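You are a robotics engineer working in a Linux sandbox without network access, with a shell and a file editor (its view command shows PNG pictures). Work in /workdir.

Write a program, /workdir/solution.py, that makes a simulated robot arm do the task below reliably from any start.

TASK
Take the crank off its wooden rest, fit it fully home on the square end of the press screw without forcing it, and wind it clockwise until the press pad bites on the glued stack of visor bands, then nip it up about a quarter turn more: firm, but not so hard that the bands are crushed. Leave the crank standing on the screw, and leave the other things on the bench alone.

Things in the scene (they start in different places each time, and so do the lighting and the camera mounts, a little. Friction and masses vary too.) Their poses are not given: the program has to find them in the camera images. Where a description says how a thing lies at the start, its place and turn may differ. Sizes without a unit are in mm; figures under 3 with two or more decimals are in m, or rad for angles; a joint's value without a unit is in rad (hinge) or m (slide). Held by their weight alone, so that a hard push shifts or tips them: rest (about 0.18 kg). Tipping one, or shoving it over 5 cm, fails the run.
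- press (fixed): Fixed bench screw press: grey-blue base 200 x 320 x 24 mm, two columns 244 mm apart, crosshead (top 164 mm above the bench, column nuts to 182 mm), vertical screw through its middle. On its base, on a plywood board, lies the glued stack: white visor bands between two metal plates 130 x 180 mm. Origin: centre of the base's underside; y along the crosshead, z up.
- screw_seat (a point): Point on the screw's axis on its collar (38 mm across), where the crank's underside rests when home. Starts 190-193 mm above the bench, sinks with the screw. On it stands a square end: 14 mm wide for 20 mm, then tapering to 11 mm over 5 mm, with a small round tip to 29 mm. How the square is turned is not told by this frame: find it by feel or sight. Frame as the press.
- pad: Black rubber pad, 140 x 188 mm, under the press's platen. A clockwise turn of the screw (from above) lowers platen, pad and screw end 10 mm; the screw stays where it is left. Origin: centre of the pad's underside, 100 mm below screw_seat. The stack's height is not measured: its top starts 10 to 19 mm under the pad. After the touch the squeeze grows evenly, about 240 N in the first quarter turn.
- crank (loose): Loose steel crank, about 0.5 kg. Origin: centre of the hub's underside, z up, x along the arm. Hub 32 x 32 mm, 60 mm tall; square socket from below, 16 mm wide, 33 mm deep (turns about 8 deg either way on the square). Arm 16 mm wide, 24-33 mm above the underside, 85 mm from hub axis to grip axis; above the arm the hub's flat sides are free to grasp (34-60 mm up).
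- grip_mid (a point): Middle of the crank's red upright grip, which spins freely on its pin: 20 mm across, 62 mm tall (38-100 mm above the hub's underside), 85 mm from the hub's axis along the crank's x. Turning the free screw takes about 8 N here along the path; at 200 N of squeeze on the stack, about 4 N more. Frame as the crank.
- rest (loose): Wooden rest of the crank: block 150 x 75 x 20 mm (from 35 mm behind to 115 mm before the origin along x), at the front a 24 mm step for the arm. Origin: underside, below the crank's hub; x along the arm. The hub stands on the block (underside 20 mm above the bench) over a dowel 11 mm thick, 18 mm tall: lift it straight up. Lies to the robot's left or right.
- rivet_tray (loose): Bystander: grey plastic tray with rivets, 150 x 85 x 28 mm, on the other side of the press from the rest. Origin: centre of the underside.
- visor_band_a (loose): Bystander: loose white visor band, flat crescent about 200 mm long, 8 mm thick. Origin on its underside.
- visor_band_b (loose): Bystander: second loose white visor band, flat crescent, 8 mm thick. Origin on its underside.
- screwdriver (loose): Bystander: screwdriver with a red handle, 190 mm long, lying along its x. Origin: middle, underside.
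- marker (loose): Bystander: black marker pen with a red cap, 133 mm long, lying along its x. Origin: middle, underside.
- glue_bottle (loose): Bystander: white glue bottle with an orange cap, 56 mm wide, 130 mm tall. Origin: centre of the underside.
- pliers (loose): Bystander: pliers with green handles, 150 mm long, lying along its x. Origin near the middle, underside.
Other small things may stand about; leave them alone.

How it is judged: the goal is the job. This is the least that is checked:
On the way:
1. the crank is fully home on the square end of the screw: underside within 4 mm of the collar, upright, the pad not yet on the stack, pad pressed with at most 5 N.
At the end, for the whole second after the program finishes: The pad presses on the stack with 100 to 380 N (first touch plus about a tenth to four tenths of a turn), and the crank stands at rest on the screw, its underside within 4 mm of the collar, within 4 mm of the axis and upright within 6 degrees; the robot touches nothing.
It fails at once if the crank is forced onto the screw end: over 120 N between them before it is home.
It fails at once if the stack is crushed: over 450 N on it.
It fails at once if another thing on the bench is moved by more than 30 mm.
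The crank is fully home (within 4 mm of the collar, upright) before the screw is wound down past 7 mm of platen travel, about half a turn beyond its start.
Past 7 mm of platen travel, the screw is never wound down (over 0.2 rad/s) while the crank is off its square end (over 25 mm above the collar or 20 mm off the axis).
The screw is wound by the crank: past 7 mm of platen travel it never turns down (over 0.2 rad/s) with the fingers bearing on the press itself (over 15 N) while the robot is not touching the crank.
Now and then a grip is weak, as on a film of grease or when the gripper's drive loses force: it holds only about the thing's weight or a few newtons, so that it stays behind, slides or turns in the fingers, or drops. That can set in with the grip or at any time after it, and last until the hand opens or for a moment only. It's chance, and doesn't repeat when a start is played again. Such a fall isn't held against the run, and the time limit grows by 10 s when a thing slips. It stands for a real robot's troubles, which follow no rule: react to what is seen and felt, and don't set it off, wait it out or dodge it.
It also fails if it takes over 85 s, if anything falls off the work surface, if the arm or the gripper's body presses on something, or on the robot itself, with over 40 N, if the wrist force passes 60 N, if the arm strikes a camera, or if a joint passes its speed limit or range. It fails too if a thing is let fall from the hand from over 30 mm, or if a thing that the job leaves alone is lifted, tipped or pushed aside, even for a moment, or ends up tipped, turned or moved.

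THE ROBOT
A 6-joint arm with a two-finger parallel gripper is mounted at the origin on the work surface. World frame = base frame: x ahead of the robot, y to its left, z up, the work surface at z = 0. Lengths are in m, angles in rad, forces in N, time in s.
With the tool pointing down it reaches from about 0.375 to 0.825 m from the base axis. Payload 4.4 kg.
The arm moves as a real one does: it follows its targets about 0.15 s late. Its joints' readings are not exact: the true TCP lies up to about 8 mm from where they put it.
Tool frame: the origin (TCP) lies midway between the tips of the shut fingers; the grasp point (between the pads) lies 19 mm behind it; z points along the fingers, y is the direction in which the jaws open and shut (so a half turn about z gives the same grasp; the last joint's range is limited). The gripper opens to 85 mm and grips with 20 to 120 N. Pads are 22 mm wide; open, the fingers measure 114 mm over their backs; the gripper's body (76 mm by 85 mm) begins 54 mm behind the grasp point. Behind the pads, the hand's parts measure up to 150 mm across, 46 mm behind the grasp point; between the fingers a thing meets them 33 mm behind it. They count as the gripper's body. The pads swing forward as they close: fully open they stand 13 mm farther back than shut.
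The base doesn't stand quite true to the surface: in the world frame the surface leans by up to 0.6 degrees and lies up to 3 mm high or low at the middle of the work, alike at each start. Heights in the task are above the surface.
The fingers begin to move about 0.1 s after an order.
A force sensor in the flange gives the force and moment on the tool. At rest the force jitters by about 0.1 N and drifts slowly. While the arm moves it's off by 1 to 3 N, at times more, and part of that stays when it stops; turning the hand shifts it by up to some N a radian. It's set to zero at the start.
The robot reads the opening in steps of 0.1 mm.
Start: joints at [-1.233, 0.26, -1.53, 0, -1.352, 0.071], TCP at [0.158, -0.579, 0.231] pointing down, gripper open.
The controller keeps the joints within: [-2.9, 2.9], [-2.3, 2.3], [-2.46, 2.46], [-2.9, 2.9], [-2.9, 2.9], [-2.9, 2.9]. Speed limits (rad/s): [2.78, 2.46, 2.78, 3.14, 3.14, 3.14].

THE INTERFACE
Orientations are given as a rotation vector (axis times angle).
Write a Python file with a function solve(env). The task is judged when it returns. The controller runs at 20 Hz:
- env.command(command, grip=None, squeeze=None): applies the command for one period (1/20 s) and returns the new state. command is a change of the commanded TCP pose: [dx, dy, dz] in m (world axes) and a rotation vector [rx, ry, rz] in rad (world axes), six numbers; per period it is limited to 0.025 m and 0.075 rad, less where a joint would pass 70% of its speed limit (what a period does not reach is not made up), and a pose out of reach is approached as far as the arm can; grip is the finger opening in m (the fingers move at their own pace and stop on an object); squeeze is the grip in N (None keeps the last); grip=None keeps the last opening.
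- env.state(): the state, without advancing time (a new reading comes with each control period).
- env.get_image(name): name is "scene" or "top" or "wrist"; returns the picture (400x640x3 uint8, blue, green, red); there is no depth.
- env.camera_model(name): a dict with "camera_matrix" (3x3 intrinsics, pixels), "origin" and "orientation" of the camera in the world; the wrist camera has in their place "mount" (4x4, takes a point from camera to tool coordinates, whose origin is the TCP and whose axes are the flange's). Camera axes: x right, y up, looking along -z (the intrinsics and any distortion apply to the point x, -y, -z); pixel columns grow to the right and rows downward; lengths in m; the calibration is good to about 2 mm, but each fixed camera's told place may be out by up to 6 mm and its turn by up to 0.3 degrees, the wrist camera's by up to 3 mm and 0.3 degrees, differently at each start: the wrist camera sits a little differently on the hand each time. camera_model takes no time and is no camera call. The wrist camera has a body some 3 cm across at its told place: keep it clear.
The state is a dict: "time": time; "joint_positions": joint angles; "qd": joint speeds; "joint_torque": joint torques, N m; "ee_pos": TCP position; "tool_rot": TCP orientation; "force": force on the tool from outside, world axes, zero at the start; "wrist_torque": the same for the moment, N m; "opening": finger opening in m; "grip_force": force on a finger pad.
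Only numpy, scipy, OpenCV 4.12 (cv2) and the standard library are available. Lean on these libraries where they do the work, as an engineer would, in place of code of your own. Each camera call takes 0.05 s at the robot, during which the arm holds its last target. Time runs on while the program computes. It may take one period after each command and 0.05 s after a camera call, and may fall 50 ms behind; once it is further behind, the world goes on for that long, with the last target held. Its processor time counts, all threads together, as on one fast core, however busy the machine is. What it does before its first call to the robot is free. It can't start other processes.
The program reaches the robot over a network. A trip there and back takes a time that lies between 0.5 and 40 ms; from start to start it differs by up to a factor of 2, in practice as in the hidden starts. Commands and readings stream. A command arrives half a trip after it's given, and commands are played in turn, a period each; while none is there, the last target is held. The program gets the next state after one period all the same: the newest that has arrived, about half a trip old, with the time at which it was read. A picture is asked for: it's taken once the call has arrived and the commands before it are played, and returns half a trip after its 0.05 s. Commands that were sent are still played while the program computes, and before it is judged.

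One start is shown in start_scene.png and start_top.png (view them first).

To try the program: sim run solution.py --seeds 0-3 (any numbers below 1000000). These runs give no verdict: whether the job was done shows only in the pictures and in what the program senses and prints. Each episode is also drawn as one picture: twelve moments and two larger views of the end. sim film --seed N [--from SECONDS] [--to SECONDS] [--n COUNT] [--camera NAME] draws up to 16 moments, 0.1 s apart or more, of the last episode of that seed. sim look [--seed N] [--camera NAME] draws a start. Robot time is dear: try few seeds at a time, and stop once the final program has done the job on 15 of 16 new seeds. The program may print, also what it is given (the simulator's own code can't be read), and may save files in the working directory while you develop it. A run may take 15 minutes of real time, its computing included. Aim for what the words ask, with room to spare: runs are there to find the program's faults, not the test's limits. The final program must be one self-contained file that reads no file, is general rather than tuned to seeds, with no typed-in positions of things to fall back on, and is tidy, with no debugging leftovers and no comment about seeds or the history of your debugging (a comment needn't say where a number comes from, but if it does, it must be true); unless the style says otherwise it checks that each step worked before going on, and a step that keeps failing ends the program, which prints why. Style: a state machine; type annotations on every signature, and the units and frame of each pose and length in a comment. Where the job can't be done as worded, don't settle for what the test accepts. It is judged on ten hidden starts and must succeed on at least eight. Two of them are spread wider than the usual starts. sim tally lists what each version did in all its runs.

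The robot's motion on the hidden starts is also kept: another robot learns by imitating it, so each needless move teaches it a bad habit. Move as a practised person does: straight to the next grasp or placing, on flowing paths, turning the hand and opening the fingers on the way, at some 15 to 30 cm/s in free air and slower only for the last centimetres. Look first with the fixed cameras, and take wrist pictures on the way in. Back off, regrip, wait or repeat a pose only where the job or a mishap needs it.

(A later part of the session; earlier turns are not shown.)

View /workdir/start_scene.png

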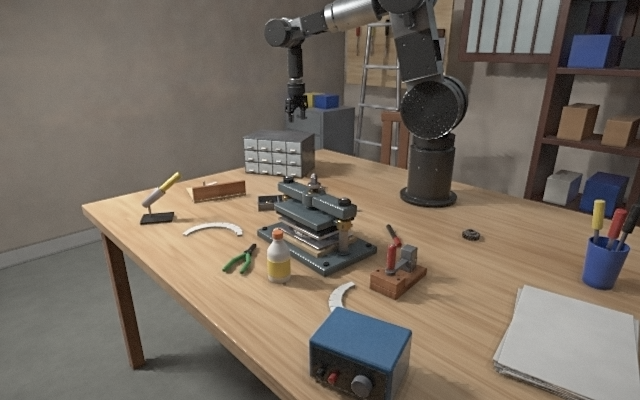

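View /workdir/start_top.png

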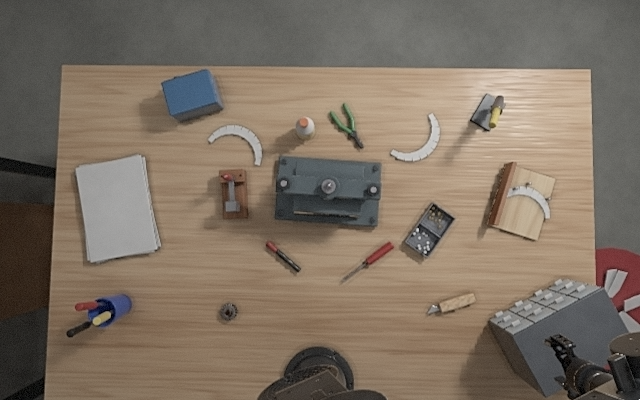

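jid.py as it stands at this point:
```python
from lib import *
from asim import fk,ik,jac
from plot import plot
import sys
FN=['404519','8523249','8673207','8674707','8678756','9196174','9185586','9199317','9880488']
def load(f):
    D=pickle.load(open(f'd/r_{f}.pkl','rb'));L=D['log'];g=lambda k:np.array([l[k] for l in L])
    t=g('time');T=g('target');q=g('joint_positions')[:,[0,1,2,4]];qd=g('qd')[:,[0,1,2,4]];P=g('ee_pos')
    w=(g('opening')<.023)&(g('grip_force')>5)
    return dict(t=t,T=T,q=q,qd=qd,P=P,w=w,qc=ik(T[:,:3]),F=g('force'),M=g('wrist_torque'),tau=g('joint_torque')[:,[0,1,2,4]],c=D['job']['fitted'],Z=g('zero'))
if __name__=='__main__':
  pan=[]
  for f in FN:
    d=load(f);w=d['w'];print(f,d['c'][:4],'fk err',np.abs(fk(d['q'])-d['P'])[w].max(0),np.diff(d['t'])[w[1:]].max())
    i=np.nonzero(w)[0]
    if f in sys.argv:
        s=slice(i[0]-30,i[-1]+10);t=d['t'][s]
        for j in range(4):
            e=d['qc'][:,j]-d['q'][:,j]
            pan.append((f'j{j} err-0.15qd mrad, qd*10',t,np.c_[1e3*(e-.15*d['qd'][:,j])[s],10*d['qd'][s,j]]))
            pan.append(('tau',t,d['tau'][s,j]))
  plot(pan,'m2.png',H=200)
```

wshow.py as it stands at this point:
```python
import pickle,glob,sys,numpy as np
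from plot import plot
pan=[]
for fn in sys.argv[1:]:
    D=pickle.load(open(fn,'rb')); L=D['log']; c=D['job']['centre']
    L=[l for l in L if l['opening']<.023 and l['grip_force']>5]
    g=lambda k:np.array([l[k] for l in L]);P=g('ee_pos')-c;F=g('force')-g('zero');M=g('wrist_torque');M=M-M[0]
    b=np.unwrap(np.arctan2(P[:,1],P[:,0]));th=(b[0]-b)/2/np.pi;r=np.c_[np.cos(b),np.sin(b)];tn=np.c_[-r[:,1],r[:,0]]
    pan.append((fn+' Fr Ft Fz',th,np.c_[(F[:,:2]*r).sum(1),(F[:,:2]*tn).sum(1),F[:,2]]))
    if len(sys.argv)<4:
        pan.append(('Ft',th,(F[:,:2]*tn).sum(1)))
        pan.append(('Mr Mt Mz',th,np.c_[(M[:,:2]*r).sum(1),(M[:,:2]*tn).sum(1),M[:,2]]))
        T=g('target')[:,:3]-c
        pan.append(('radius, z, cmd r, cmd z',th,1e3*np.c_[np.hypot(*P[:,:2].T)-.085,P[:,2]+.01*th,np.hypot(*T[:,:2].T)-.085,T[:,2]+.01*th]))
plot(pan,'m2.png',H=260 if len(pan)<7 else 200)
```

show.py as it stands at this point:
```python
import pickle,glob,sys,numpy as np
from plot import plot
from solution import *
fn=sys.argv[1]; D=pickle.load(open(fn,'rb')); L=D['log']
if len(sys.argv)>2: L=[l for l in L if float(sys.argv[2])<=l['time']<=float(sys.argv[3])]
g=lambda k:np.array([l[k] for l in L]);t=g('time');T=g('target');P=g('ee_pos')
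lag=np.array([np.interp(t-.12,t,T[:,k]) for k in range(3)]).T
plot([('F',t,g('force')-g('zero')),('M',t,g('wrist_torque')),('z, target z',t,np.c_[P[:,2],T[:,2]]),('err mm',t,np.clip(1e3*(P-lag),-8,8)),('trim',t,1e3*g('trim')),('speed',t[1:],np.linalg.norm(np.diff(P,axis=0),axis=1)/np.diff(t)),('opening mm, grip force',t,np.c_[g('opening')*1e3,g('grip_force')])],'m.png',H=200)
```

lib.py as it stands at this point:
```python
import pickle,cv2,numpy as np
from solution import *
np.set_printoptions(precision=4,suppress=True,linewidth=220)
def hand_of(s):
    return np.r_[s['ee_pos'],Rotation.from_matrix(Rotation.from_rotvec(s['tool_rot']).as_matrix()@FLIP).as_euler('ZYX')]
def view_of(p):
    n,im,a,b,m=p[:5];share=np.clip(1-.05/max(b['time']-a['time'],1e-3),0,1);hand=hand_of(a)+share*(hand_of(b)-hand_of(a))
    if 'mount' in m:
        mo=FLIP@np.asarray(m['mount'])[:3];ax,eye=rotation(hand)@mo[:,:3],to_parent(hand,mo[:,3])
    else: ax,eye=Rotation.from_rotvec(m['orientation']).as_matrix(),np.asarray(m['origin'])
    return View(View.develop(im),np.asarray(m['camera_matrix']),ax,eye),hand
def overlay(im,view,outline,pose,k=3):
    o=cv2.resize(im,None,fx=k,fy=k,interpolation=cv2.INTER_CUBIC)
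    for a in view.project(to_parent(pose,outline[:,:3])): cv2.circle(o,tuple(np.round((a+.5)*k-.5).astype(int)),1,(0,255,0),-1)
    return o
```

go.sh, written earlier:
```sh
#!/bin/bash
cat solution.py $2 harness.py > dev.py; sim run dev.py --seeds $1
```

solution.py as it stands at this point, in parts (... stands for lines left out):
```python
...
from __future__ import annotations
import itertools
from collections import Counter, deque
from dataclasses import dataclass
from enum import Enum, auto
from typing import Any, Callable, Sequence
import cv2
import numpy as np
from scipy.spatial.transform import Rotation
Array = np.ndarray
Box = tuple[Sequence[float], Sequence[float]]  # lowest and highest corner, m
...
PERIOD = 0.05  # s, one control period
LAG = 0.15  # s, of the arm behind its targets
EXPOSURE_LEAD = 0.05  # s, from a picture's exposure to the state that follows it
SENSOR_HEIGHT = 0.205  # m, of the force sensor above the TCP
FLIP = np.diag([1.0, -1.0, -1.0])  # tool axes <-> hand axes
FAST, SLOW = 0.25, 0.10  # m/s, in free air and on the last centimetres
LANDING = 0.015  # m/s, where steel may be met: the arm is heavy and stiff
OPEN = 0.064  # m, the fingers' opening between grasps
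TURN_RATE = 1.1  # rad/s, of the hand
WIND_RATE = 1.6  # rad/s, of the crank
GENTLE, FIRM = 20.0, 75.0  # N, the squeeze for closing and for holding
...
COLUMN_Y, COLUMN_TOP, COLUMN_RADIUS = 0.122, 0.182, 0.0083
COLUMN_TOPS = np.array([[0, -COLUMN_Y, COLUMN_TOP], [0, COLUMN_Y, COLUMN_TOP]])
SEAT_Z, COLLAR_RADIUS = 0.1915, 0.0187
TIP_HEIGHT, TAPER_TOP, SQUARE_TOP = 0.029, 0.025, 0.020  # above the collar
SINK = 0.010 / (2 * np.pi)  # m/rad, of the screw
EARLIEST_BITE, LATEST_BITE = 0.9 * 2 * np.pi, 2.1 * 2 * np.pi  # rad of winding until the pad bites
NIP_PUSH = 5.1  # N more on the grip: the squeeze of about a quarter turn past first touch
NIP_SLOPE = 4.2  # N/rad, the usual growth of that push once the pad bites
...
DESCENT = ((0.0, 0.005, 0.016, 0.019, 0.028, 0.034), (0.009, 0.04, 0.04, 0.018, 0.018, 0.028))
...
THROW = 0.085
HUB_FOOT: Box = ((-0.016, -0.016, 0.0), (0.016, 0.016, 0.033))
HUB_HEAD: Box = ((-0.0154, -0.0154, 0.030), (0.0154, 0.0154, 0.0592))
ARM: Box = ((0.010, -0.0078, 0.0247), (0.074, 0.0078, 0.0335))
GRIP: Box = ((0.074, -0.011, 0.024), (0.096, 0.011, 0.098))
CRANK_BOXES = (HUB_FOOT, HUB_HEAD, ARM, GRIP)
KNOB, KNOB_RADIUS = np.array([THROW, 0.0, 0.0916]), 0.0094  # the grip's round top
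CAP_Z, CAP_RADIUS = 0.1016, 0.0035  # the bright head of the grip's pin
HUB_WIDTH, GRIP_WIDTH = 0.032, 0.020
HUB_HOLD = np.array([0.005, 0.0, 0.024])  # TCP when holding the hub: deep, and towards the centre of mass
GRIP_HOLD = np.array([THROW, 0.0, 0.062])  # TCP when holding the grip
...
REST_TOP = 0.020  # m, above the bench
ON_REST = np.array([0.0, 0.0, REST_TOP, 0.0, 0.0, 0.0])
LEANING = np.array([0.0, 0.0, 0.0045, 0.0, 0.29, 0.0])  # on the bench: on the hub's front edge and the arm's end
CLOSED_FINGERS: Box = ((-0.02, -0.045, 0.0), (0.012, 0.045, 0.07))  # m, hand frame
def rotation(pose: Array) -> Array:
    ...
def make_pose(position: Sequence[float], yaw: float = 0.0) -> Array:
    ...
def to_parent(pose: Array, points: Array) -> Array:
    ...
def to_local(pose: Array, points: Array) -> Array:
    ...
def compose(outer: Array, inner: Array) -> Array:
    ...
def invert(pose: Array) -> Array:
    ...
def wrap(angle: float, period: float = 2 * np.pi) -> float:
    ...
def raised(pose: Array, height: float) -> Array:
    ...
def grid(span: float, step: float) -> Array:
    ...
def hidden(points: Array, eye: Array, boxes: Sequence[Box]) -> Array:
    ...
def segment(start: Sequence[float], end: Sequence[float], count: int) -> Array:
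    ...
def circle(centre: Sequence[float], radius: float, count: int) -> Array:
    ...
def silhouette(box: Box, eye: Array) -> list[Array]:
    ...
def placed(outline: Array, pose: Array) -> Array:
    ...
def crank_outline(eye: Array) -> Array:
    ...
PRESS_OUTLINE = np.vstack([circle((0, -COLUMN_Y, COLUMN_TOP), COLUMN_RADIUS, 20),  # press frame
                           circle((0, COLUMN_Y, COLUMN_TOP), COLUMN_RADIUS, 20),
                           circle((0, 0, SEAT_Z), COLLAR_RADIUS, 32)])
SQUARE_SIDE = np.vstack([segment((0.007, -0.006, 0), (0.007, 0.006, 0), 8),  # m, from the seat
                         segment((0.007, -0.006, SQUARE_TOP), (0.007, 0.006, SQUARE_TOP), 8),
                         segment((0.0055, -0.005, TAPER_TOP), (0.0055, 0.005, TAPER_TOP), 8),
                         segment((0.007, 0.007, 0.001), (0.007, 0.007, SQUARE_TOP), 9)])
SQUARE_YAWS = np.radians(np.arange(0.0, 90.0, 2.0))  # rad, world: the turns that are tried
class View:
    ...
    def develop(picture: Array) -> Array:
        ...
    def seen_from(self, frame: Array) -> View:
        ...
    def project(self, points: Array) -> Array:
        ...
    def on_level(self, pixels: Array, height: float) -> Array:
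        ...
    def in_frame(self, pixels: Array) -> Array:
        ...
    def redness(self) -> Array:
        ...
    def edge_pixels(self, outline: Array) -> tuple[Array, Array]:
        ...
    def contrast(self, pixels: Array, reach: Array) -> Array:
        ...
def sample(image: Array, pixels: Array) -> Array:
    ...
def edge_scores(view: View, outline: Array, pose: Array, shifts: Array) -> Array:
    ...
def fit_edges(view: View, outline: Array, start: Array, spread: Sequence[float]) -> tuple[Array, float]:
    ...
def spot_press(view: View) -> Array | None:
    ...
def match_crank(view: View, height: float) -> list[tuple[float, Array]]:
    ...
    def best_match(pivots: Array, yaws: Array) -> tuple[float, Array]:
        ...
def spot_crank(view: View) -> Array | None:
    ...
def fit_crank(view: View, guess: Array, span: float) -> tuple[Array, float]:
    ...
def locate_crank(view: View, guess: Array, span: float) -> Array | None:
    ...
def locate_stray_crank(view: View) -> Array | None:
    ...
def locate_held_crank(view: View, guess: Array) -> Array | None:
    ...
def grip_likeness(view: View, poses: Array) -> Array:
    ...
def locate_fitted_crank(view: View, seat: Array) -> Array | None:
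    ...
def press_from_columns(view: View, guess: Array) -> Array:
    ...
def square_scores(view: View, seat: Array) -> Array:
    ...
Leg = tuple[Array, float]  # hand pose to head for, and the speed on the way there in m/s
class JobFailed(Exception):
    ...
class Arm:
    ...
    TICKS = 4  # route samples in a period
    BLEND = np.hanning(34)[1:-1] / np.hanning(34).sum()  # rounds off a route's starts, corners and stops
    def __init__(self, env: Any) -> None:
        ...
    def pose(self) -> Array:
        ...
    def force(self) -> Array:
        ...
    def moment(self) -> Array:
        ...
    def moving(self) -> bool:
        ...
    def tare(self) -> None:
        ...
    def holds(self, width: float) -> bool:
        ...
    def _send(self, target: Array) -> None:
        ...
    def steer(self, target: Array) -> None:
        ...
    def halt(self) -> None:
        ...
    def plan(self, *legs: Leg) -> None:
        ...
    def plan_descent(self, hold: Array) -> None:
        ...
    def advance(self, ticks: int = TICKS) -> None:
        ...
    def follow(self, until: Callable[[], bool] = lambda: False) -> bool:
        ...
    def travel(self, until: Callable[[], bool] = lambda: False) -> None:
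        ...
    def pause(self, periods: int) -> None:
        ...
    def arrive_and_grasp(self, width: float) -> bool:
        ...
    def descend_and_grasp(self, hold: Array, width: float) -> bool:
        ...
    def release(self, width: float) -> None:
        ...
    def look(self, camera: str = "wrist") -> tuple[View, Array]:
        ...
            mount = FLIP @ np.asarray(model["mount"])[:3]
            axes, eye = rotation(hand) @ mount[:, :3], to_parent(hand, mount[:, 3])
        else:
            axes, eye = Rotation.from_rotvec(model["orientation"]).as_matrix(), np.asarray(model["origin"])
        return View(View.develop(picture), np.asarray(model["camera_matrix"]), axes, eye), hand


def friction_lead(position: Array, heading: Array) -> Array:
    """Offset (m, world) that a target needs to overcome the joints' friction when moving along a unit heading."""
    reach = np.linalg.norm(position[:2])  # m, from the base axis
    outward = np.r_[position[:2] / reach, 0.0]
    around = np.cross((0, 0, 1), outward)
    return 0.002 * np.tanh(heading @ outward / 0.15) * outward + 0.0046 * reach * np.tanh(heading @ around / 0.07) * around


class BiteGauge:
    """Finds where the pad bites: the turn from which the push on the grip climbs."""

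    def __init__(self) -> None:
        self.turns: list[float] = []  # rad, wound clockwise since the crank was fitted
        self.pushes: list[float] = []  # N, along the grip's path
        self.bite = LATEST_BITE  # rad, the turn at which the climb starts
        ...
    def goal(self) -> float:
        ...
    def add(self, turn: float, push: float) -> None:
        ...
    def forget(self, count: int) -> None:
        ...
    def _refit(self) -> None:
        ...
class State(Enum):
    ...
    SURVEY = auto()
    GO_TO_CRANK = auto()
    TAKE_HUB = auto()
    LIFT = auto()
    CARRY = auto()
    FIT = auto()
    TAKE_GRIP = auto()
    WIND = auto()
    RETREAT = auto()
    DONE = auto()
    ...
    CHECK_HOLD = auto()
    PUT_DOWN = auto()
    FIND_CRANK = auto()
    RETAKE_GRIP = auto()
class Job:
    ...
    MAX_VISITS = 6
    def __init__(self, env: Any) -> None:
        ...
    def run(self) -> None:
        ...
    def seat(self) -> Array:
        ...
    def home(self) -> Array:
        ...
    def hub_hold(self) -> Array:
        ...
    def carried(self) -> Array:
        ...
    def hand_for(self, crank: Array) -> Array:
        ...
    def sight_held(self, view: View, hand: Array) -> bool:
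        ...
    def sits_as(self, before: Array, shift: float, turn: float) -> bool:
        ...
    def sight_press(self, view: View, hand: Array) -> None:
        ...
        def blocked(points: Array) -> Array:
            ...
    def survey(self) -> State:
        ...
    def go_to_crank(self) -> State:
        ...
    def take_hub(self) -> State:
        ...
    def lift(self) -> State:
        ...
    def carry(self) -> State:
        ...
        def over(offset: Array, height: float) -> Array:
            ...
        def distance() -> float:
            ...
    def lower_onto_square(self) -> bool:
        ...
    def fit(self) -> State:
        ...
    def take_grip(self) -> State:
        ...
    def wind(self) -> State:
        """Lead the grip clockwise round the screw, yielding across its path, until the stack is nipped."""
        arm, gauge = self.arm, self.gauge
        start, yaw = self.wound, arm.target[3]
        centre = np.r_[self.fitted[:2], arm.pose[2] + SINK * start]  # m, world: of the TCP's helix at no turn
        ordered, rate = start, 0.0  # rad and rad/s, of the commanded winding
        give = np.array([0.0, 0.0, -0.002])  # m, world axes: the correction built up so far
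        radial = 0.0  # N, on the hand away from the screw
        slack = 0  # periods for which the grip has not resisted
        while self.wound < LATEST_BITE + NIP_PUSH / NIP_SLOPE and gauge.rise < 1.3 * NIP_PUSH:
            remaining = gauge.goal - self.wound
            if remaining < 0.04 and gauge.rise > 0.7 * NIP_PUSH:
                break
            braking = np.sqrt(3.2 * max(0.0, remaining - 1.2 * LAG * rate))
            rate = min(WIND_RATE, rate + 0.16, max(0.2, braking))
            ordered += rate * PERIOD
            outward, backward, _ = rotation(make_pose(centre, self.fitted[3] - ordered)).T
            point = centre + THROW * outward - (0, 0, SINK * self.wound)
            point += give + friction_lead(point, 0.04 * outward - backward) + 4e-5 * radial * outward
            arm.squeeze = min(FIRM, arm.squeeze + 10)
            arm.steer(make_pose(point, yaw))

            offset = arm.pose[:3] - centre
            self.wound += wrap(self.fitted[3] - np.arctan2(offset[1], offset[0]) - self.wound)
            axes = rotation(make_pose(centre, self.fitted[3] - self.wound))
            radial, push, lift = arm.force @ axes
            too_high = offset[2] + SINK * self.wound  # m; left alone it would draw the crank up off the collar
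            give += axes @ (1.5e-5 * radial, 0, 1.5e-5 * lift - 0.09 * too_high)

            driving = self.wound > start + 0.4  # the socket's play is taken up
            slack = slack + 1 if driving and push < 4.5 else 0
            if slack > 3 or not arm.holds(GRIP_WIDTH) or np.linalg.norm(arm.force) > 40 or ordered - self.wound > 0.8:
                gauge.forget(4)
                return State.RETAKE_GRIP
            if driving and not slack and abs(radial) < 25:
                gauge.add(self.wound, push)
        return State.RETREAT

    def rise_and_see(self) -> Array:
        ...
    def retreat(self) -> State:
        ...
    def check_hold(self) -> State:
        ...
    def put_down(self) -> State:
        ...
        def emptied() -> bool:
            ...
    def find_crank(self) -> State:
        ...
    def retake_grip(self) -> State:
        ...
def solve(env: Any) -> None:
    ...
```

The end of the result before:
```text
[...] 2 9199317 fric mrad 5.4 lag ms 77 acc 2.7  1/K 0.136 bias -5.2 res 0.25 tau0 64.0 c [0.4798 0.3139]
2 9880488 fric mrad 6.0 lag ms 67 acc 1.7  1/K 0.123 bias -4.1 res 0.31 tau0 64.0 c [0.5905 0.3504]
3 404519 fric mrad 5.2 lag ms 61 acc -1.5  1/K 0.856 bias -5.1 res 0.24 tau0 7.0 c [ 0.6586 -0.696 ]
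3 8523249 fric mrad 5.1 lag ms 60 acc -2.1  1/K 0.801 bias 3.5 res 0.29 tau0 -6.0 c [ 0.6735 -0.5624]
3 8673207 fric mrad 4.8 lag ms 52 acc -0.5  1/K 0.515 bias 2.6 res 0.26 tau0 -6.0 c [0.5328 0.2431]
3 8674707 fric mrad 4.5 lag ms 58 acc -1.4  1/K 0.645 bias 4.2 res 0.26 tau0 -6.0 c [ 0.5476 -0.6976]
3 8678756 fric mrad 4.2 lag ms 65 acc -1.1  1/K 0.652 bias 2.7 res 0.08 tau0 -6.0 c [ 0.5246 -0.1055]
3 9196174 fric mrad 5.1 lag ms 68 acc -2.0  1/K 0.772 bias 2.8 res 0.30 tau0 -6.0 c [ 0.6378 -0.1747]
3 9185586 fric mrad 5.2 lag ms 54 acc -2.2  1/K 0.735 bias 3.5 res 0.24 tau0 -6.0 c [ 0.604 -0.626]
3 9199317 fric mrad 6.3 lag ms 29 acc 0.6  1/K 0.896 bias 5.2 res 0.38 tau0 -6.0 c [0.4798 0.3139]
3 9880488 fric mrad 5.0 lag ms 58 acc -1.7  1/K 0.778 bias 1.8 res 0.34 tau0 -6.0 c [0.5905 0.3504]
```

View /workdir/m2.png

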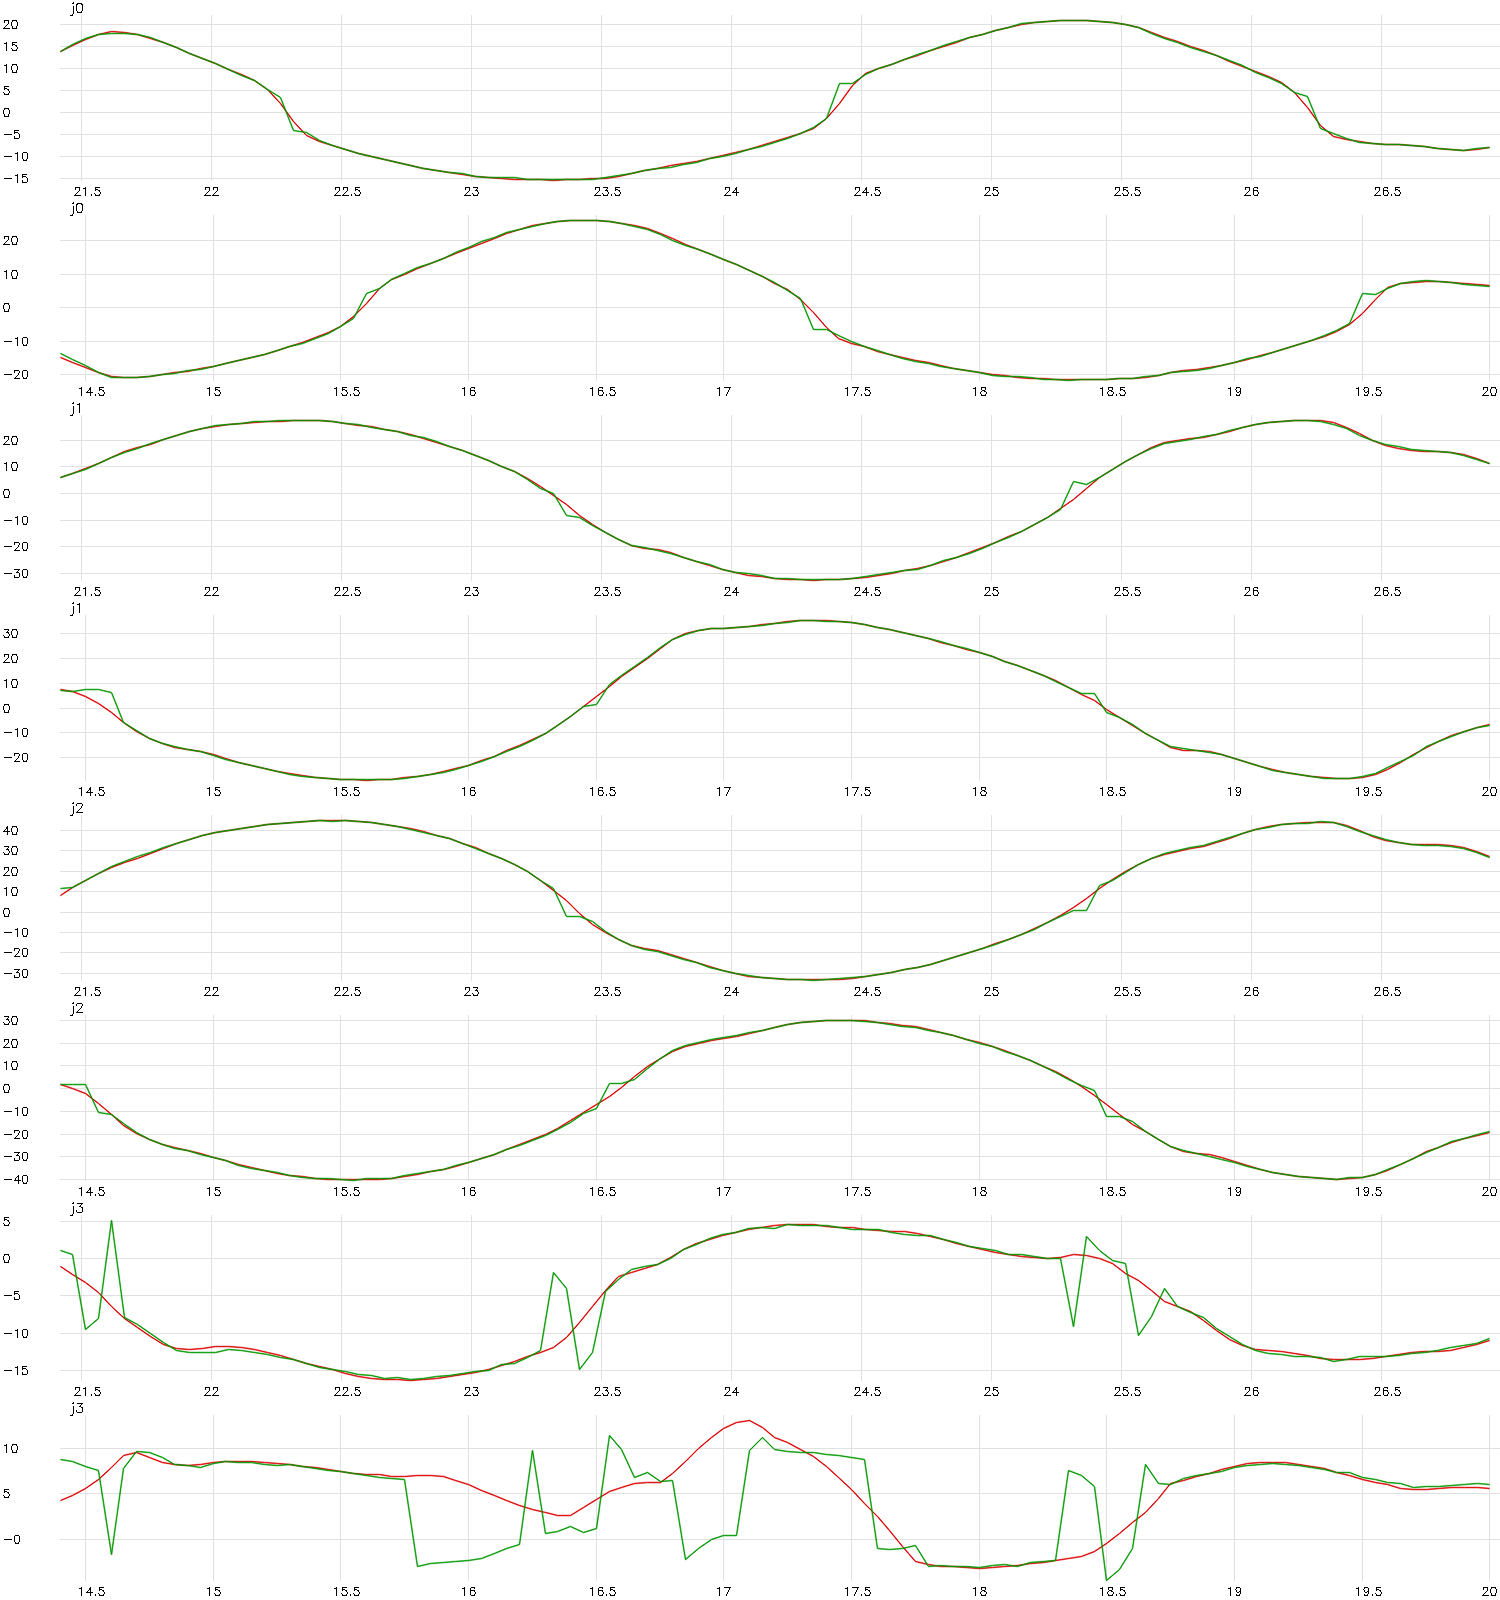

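```bash
cd /workdir && cat > jid4.py <<'E'
from jid import *
D=[load(f) for f in FN]
for j in (0,1,2,3):
    A=[];b=[]
    for d in D:
        qdd=np.gradient(d['qd'],d['t'],axis=0);ext=np.einsum('nij,ni->nj',jac(d['q']),d['F'])[:,j]
        s=np.nonzero((abs(d['qd'][:,j])>.03)&(d['w']|(d['t']<3))&(abs(qdd).max(1)<2))[0];a1=d['q'][:,1];a2=a1-d['q'][:,2]
        G={0:np.ones((len(a1),1)),1:np.c_[np.sin(a1),np.sin(a2)],2:np.c_[np.sin(a2)],3:np.ones((len(a1),1))}[j]
        A.append(np.c_[np.sign(d['qd'][:,j]),d['qd'][:,j],qdd[:,[j] if j in(0,3) else [1,2]],G][s]);b.append((d['tau'][:,j]+ext)[s])
    A=np.vstack(A);b=np.concatenate(b);y=np.linalg.lstsq(A,b,rcond=None)[0];print(j,y.round(1),(A@y-b).std().round(2))
    globals()[f'y{j}']=y
K=np.array([5540,7500,4400,1320.])
for d in D:
    i=np.nonzero(d['w'])[0];k=max(np.split(i,np.nonzero(np.diff(i)>1)[0]+1),key=len)[0];q=d['q'][k];a1=q[1];a2=a1-q[2]
    g=np.array([0,y1[-2]*np.sin(a1)+y1[-1]*np.sin(a2),y2[-1]*np.sin(a2),0]);e0=d['qc'][k]-q
    print('e0',(1e3*e0).round(1),'tau-g',(d['tau'][k]-g).round(),'bias',(1e3*(e0-(d['tau'][k]-g)/K)).round(1))
E
python3 jid4.py
```

```text
0 [20.9 17.5 21.3 -0.1] 1.46
1 [ 35.2  42.3  63.9  -1.3 -79.6 -37.3] 1.85
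2 [26.5 32.4 -2.  19.9 36.7] 1.94
3 [ 6.3  2.9  0.7 -0.1] 1.04
e0 [ 0.4  1.7 -0.3  0.3] tau-g [-11.  34. -27.   7.] bias [ 2.5 -2.9  5.9 -4.8]
e0 [-0.6  1.   3.3 -1. ] tau-g [-21. -21.  28.  -6.] bias [ 3.1  3.7 -3.2  3.7]
e0 [ 0.9  1.5  2.4 -0.6] tau-g [ 20. -18.  28.  -6.] bias [-2.7  3.8 -3.9  4.2]
e0 [-0.5  1.   1.9 -0.3] tau-g [-21. -13.  28.  -6.] bias [ 3.3  2.7 -4.4  4.5]
e0 [ 0.2  2.5  2.7 -0.6] tau-g [-21.  -1.  28.  -6.] bias [ 4.   2.6 -3.8  4.1]
e0 [-0.2  0.7  3.5 -1.3] tau-g [-20. -31.  28.  -6.] bias [ 3.4  4.9 -2.9  3.5]
e0 [-0.5  1.2  2.2 -0.6] tau-g [-21.  -9.  28.  -6.] bias [ 3.3  2.5 -4.1  4.3]
e0 [ 1.2  1.5  2.  -0.4] tau-g [ 20. -16.  28.  -6.] bias [-2.5  3.6 -4.3  4.5]
e0 [ 0.8  1.4  3.  -1. ] tau-g [ 20. -19.  28.  -6.] bias [-2.8  4.  -3.4  3.8]
```

```bash
cd /workdir && python3 - <<'E'
s=open('solution.py').read()
a=s.index('def friction_lead'); b=s.index('class BiteGauge')
s=s[:a]+'''class FrictionLead:
    """What must be added to the targets of a smooth path, hand down, for the joints to keep to it.

    Each joint trails its target until the servo's torque overcomes friction and inertia. Arrays of four
    are for the joints that move the TCP: base, shoulder, elbow and wrist.
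    """

    LINKS = np.array([0.376, 0.514, 0.3655])  # m: upper arm, forearm, wrist to TCP
    SHOULDER = np.array([0.0, -0.043, 0.345])  # m, in the frame that turns with the base
    STIFFNESS = np.array([5500.0, 7500.0, 4400.0, 1300.0])  # N m/rad, of the servos
    FRICTION = np.array([20.5, 34.5, 26.0, 6.5])  # N m
    INERTIA = np.array([0.0, 30.0, 0.0, 0.0])  # kg m^2, beyond what merely delays all joints alike
    WEIGHT = np.array([[0.0, 0.0], [-79.6, -37.3], [0.0, 36.7], [0.0, 0.0]])  # N m, of upper arm and forearm if level

    def __init__(self, position: Array, joint_torque: Array) -> None:
        """Start from rest at a TCP position (m, world) with the six joint torques (N m) read there."""
        joints = self.joints_for(position)
        self.path = deque([joints] * 4, maxlen=4)  # rad, at the latest periods
        self.stored = joint_torque[[0, 1, 2, 4]] - self.WEIGHT @ np.sin(self.leans(joints)[:2])  # N m, against friction

    @staticmethod
    def leans(joints: Array) -> Array:
        """Angles (rad) of the three links from upright, for joint angles (rad)."""
        return np.cumsum(joints[1:] * (1, -1, -1))

    def joints_for(self, position: Array) -> Array:
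        """Joint angles (rad) that put the TCP at a position (m, world), hand down."""
        upper, fore, hand = self.LINKS
        reach = np.sqrt(position[:2] @ position[:2] - self.SHOULDER[1] ** 2)
        height = position[2] + hand - self.SHOULDER[2]
        span, aim = np.hypot(reach, height), np.arctan2(reach, height)
        upper_lean = aim - np.arccos((upper ** 2 + span ** 2 - fore ** 2) / (2 * upper * span))
        fore_lean = aim + np.arccos((fore ** 2 + span ** 2 - upper ** 2) / (2 * fore * span))
        base = np.arctan2(position[1], position[0]) - np.arctan2(self.SHOULDER[1], reach)
        return np.array([base, upper_lean, upper_lean - fore_lean, fore_lean - np.pi])

    def target(self, position: Array, yaw: float) -> Array:
        """Hand pose to command for the path's next TCP position (m, world) at a yaw (rad)."""
        self.path.append(self.joints_for(position))
        speeds = np.diff(self.path, axis=0) / PERIOD
        torque = self.FRICTION * np.sign(speeds).mean(0) + self.INERTIA * (speeds[-1] - speeds[-2]) / PERIOD
        joints = self.path[-1] + (torque - self.stored) / self.STIFFNESS
        leans = self.leans(joints)
        tip = np.r_[self.LINKS @ np.sin(leans), 0, self.LINKS @ np.cos(leans)] + self.SHOULDER
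        hand = compose(np.r_[tip, 0, leans[2] - np.pi, 0], make_pose((0, 0, 0), yaw - joints[0]))
        return compose(make_pose((0, 0, 0), joints[0]), hand)


'''+s[b:]
old=s[s.index('        ordered, rate = start, 0.0'):s.index('        radial = 0.0  # N, on the hand away')]
s=s.replace(old,'''
        def helix(turn: float) -> Array:
            """The TCP (m, world) at a turn (rad)."""
            return to_parent(make_pose(centre, self.fitted[3] - turn), (THROW, 0, -SINK * turn))

        ordered, rate = start, 0.0  # rad and rad/s, of the commanded winding
        lead = FrictionLead(helix(start), arm.state["joint_torque"])
        give = arm.target[:3] - helix(start) - (0, 0, 0.0005)  # m, world axes: the correction built up so far
        axes = rotation(make_pose(centre, self.fitted[3] - start))  # outward, backward and up at the grip
''')
old=s[s.index('            outward, backward, _ = rotation'):s.index('            offset = arm.pose[:3] - centre')]
s=s.replace(old,'''            arm.squeeze = min(FIRM, arm.squeeze + 10)
            arm.steer(lead.target(helix(ordered), yaw) + make_pose(give + 4e-5 * radial * axes[:, 0]))

''')
s=s.replace('''            too_high = offset[2] + SINK * self.wound  # m;''','''            too_high = min(0.002, offset[2] + SINK * self.wound)  # m;''')
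open('solution.py','w').write(s)
E
python3 - <<'E'
import sys;sys.path.insert(0,'/workdir')
from solution import *
p=np.array([.6,.1,.25]);l=FrictionLead(p,np.zeros(6));l.stored*=0;print(l.target(p,.3))
E
./go.sh 10
```

```text
[0.6  0.1  0.25 0.3  0.   0.  ]
seed 10: ran (20.82 s, 0.13 s of it while the program computed)
  peaks (forces smoothed over 0.04 s; joint_speed as a share of its limit): {'wrist_N': 32.43, 'joint_speed': 0.27}
  printed:
      0.0 s  SURVEY
      0.1 s  GO_TO_CRANK
      1.8 s  TAKE_HUB
      3.4 s  LIFT
      4.2 s  CARRY
      7.2 s  FIT
      9.0 s  TAKE_GRIP
     10.7 s  WIND
     18.3 s  RETREAT
    Done after 1.72 turns: the nip added 4.8 N at the grip
    LOG d/r_851816.pkl squares [54, 52, 50] min support {'crank': 0.91, 'held': 0.71, 'onscrew': 0.87}
       held [-0.0042  0.0025 -0.0238 -0.0049 -0.0063  0.0009] fitted-home [-0.001  -0.0023  0.0006  0.0018] bite 1.56 slope 4.03 level 8.9
seed 10 drawn, picture: /workdir/pics/film_26_10.png
1 run
```

```bash
cd /workdir && python3 wshow.py d/r_851816.pkl; python3 show.py d/r_851816.pkl
```

View /workdir/m2.png

View /workdir/m.png

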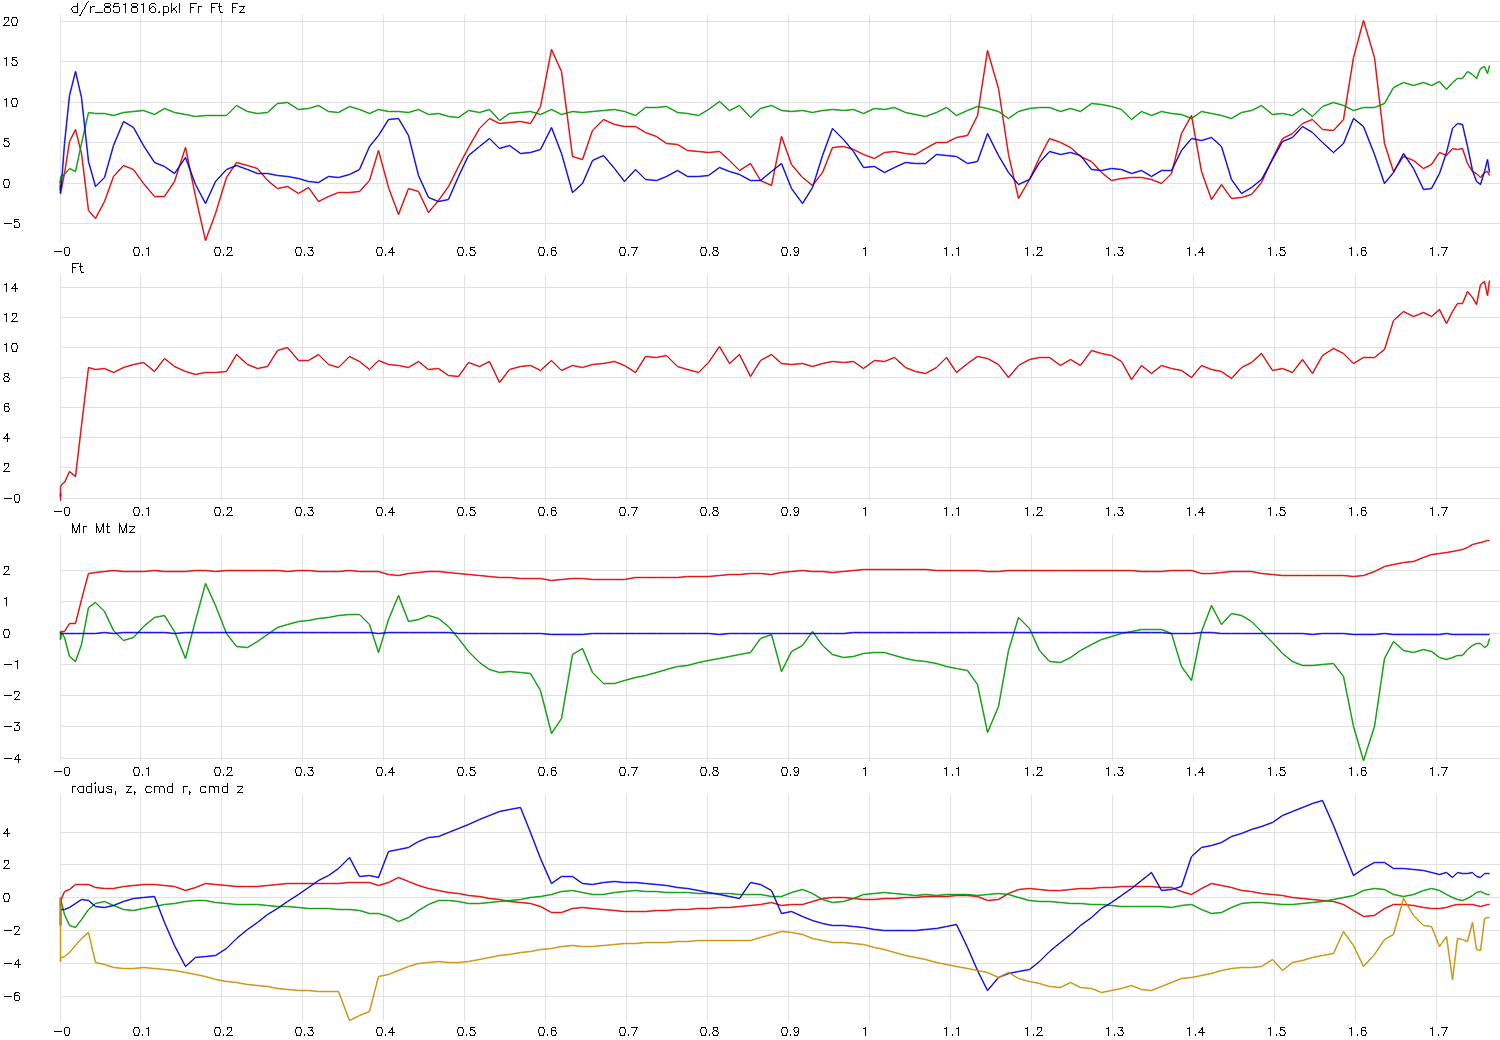

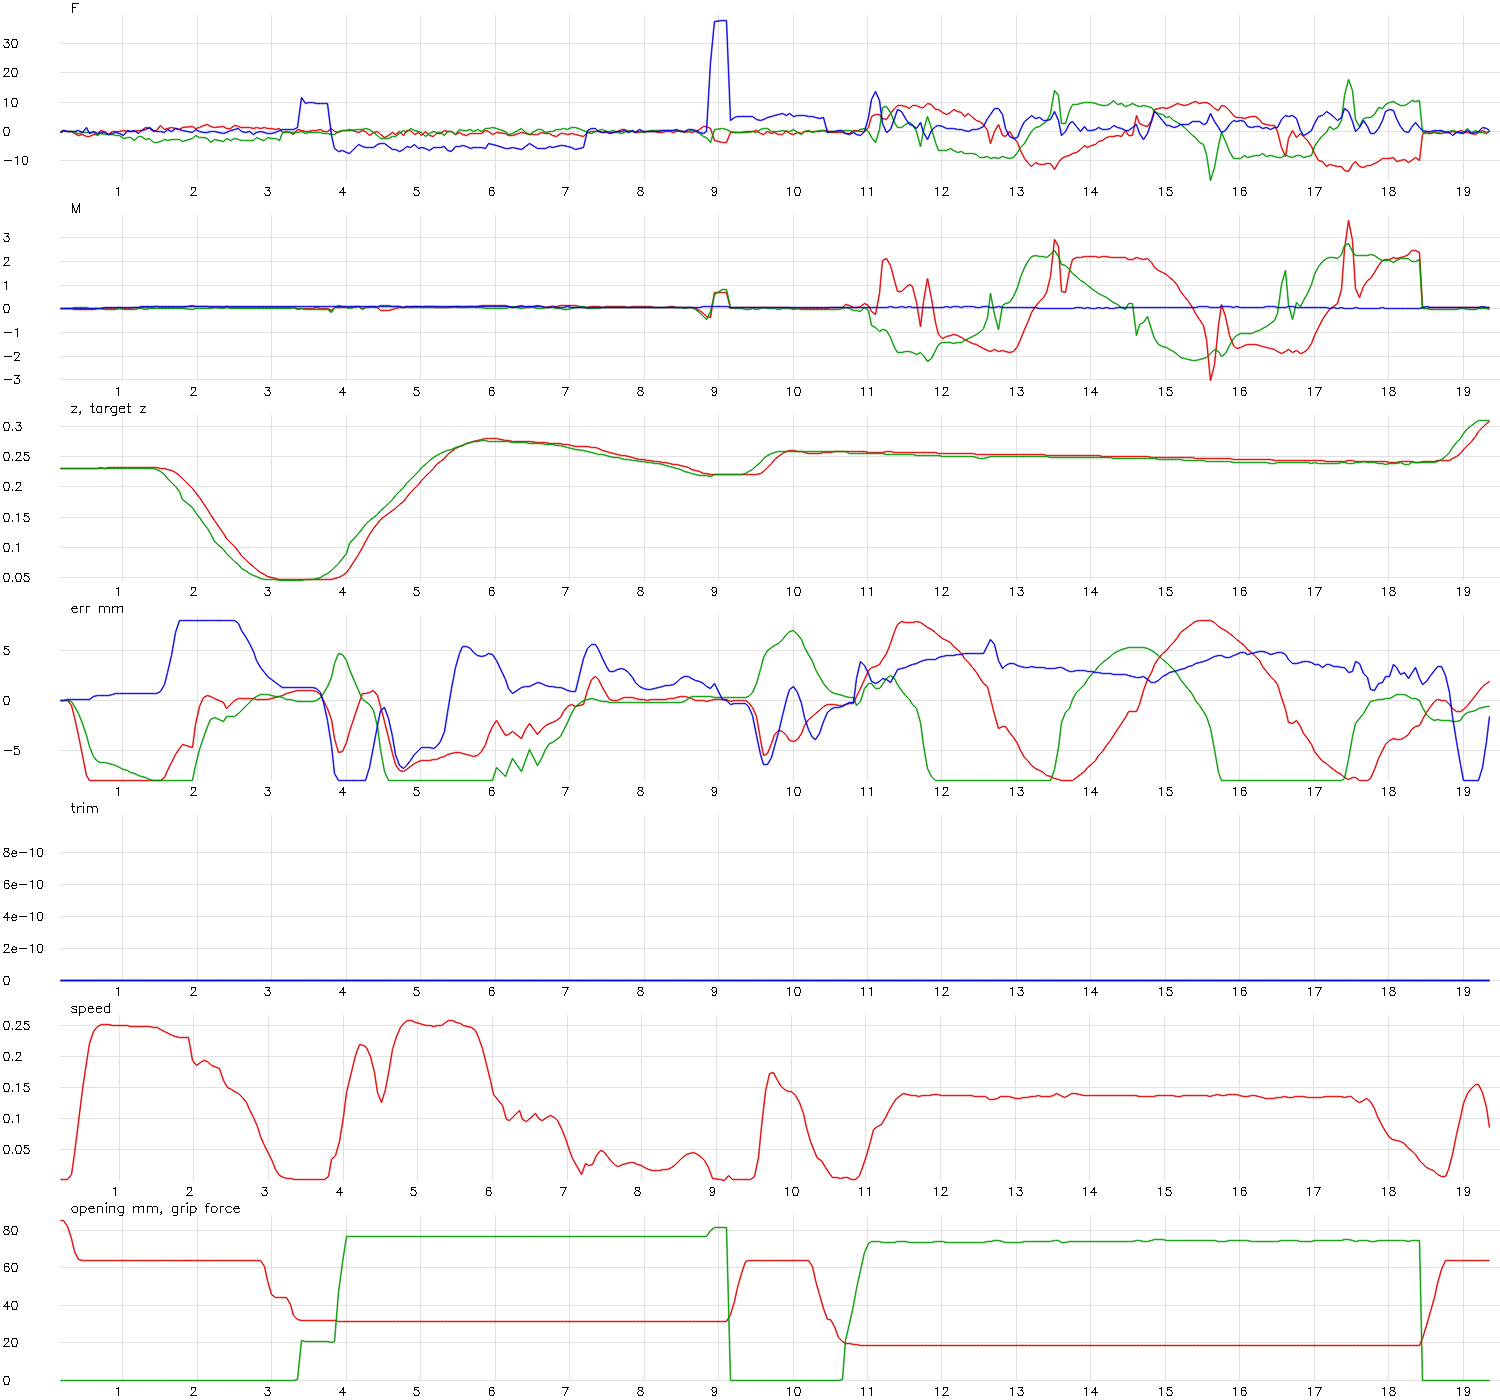

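```bash
cd /workdir && python3 - <<'E'
from lib import *
D=pickle.load(open('d/r_9880488.pkl','rb'))
for l in D['log']:
    if 4<l['time']<8.2: print(round(l['time'],2),l['squeeze'],round(l['grip_force']),round(l['opening']*1e3,1),round(l['ee_pos'][2]*1e3,1),round(l['force'][2]),end=' | ')
print()
for f in ('851816','404519','9880488'):
  D=pickle.load(open(f'd/r_{f}.pkl','rb'));L=D['log'];z=D['job']['fitted'][2]+.024
  i=[k for k,l in enumerate(L) if l['opening']>.03 and l['grip_force']>50 and abs(l['ee_pos'][2]-z)<.008 and np.linalg.norm(l['ee_pos'][:2]-D['job']['fitted'][:2])<.02]
  for k in i: print(f"{L[k]['time']:.2f} z {1e3*(L[k]['ee_pos'][2]-z):.1f} t {1e3*(L[k]['target'][2]-z):.1f} F {L[k]['force'][2]:.0f}",end=' | ')
  print('\n')
E
```

```text
4.05 20.0 0 35.0 48.7 -1 | 4.1 40.0 0 35.0 50.8 -2 | 4.15 60.0 0 35.0 54.2 -1 | 4.2 75.0 0 35.0 59.2 -1 | 4.25 75.0 0 35.0 66.0 -1 | 4.37 75.0 76 29.6 88.3 -6 | 4.47 75.0 76 29.6 111.0 -5 | 4.53 75.0 76 29.6 119.7 -4 | 4.58 75.0 76 29.6 125.6 -3 | 4.62 75.0 76 29.6 128.2 -4 | 4.74 75.0 76 29.6 127.3 -5 | 4.79 75.0 76 29.6 126.2 -5 | 4.84 75.0 76 29.6 124.9 -5 | 4.95 75.0 76 29.6 122.9 -5 | 5.0 75.0 76 29.6 122.4 -6 | 5.05 75.0 76 29.6 122.3 -5 | 5.1 75.0 76 29.6 122.3 -5 | 5.15 75.0 76 29.6 122.3 -5 | 5.2 75.0 76 29.6 122.3 -5 | 5.25 75.0 76 29.6 122.3 -5 | 5.3 75.0 76 29.6 122.3 -5 | 5.35 75.0 76 29.6 122.3 -5 | 5.4 75.0 76 29.6 122.3 -5 | 5.45 75.0 76 29.6 122.0 -5 | 5.5 75.0 76 29.6 121.1 -5 | 5.55 75.0 76 29.6 119.6 -4 | 5.6 75.0 76 29.6 117.7 -5 | 5.65 75.0 76 29.6 115.6 -5 | 5.7 75.0 76 29.6 113.7 -6 | 5.75 20.0 76 29.6 112.0 -5 | 5.8 20.0 76 29.6 110.8 -6 | 5.85 20.0 76 29.6 110.2 -6 | 5.9 20.0 76 29.6 109.8 -6 | 5.95 20.0 76 29.6 109.6 -5 | 6.0 20.0 76 29.6 109.5 -5 | 6.05 20.0 76 29.6 109.4 -5 | 6.1 20.0 76 29.6 109.3 -5 | 6.15 20.0 76 29.6 109.1 -5 | 6.2 20.0 76 29.6 108.9 -6 | 6.25 20.0 76 29.6 108.6 -6 | 6.3 20.0 76 29.6 108.3 -5 | 6.35 20.0 76 29.6 107.9 -5 | 6.4 20.0 76 29.6 107.4 -5 | 6.45 20.0 76 29.6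 106.6 -5 | 6.5 20.0 76 29.6 105.6 -5 | 6.55 20.0 76 29.6 104.4 -5 | 6.6 20.0 76 29.6 103.2 -5 | 6.65 20.0 76 29.6 102.0 -5 | 6.7 20.0 76 29.6 101.0 -6 | 6.75 20.0 76 29.6 100.0 -6 | 6.8 20.0 76 29.6 99.3 -5 | 6.85 20.0 76 29.6 98.6 -5 | 6.9 20.0 76 29.6 98.0 -5 | 6.95 20.0 76 29.6 97.4 -5 | 7.0 20.0 76 29.6 96.8 -5 | 7.05 20.0 76 29.6 96.1 -5 | 7.1 20.0 76 29.6 95.4 -5 | 7.15 20.0 76 29.6 94.6 -6 | 7.2 20.0 76 29.6 93.8 -5 | 7.25 20.0 76 29.6 93.0 -6 | 7.3 20.0 77 29.6 92.2 0 | 7.35 20.0 77 29.6 91.6 6 | 7.4 20.0 76 29.6 91.0 -6 | 7.45 20.0 76 29.6 90.4 -5 | 7.5 20.0 76 29.6 90.1 -6 | 7.55 20.0 0 33.3 90.1 0 | 7.6 20.0 0 40.5 90.1 0 | 7.65 20.0 0 47.9 90.1 0 | 7.7 20.0 0 55.3 90.1 0 | 7.75 20.0 0 62.6 90.1 0 | 7.8 20.0 0 64.0 90.1 0 | 7.85 20.0 0 64.0 90.1 0 | 7.9 20.0 0 64.0 90.5 -1 | 7.95 20.0 0 64.0 91.9 -1 | 8.0 20.0 0 64.0 94.4 -1 | 8.05 20.0 0 64.0 98.6 -1 | 8.1 20.0 0 64.0 104.2 -1 | 8.15 20.0 0 64.0 110.0 0 | 
8.69 z 6.5 t 0.2 F -5 | 8.74 z 4.4 t -0.9 F -6 | 8.79 z 2.5 t -1.6 F -6 | 8.84 z 0.9 t -2.1 F -5 | 8.89 z -0.2 t -2.5 F 18 | 8.94 z -0.2 t -0.2 F 32 | 9.06 z -0.2 t -0.2 F 33 | 9.11 z -0.2 t -0.2 F 33 | 

14.43 z 7.0 t 0.5 F -6 | 14.48 z 4.9 t -0.6 F -6 | 14.53 z 2.9 t -1.4 F -5 | 14.58 z 1.3 t -2.0 F -5 | 14.63 z -0.1 t -2.4 F -6 | 14.68 z -0.7 t -2.9 F 17 | 14.73 z -0.8 t -0.7 F 24 | 14.85 z -0.8 t -0.7 F 23 | 14.90 z -0.8 t -0.7 F 23 | 

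14.88 z 6.4 t 3.0 F -5 | 14.93 z 5.0 t 2.5 F -5 | 14.98 z 4.0 t 2.1 F -5 | 15.03 z 3.4 t 1.6 F -5 | 15.08 z 3.0 t 1.2 F -5 | 15.13 z 2.7 t 0.7 F -4 | 15.18 z 2.5 t 0.3 F -4 | 15.23 z 2.1 t -0.2 F -4 | 15.28 z 1.7 t -0.6 F -4 | 15.33 z 1.2 t -1.1 F -5 | 15.38 z 0.9 t -1.5 F 16 | 15.43 z 0.9 t 0.9 F 22 | 15.55 z 0.9 t 0.9 F 22 | 15.60 z 0.9 t 0.9 F 22 |
```

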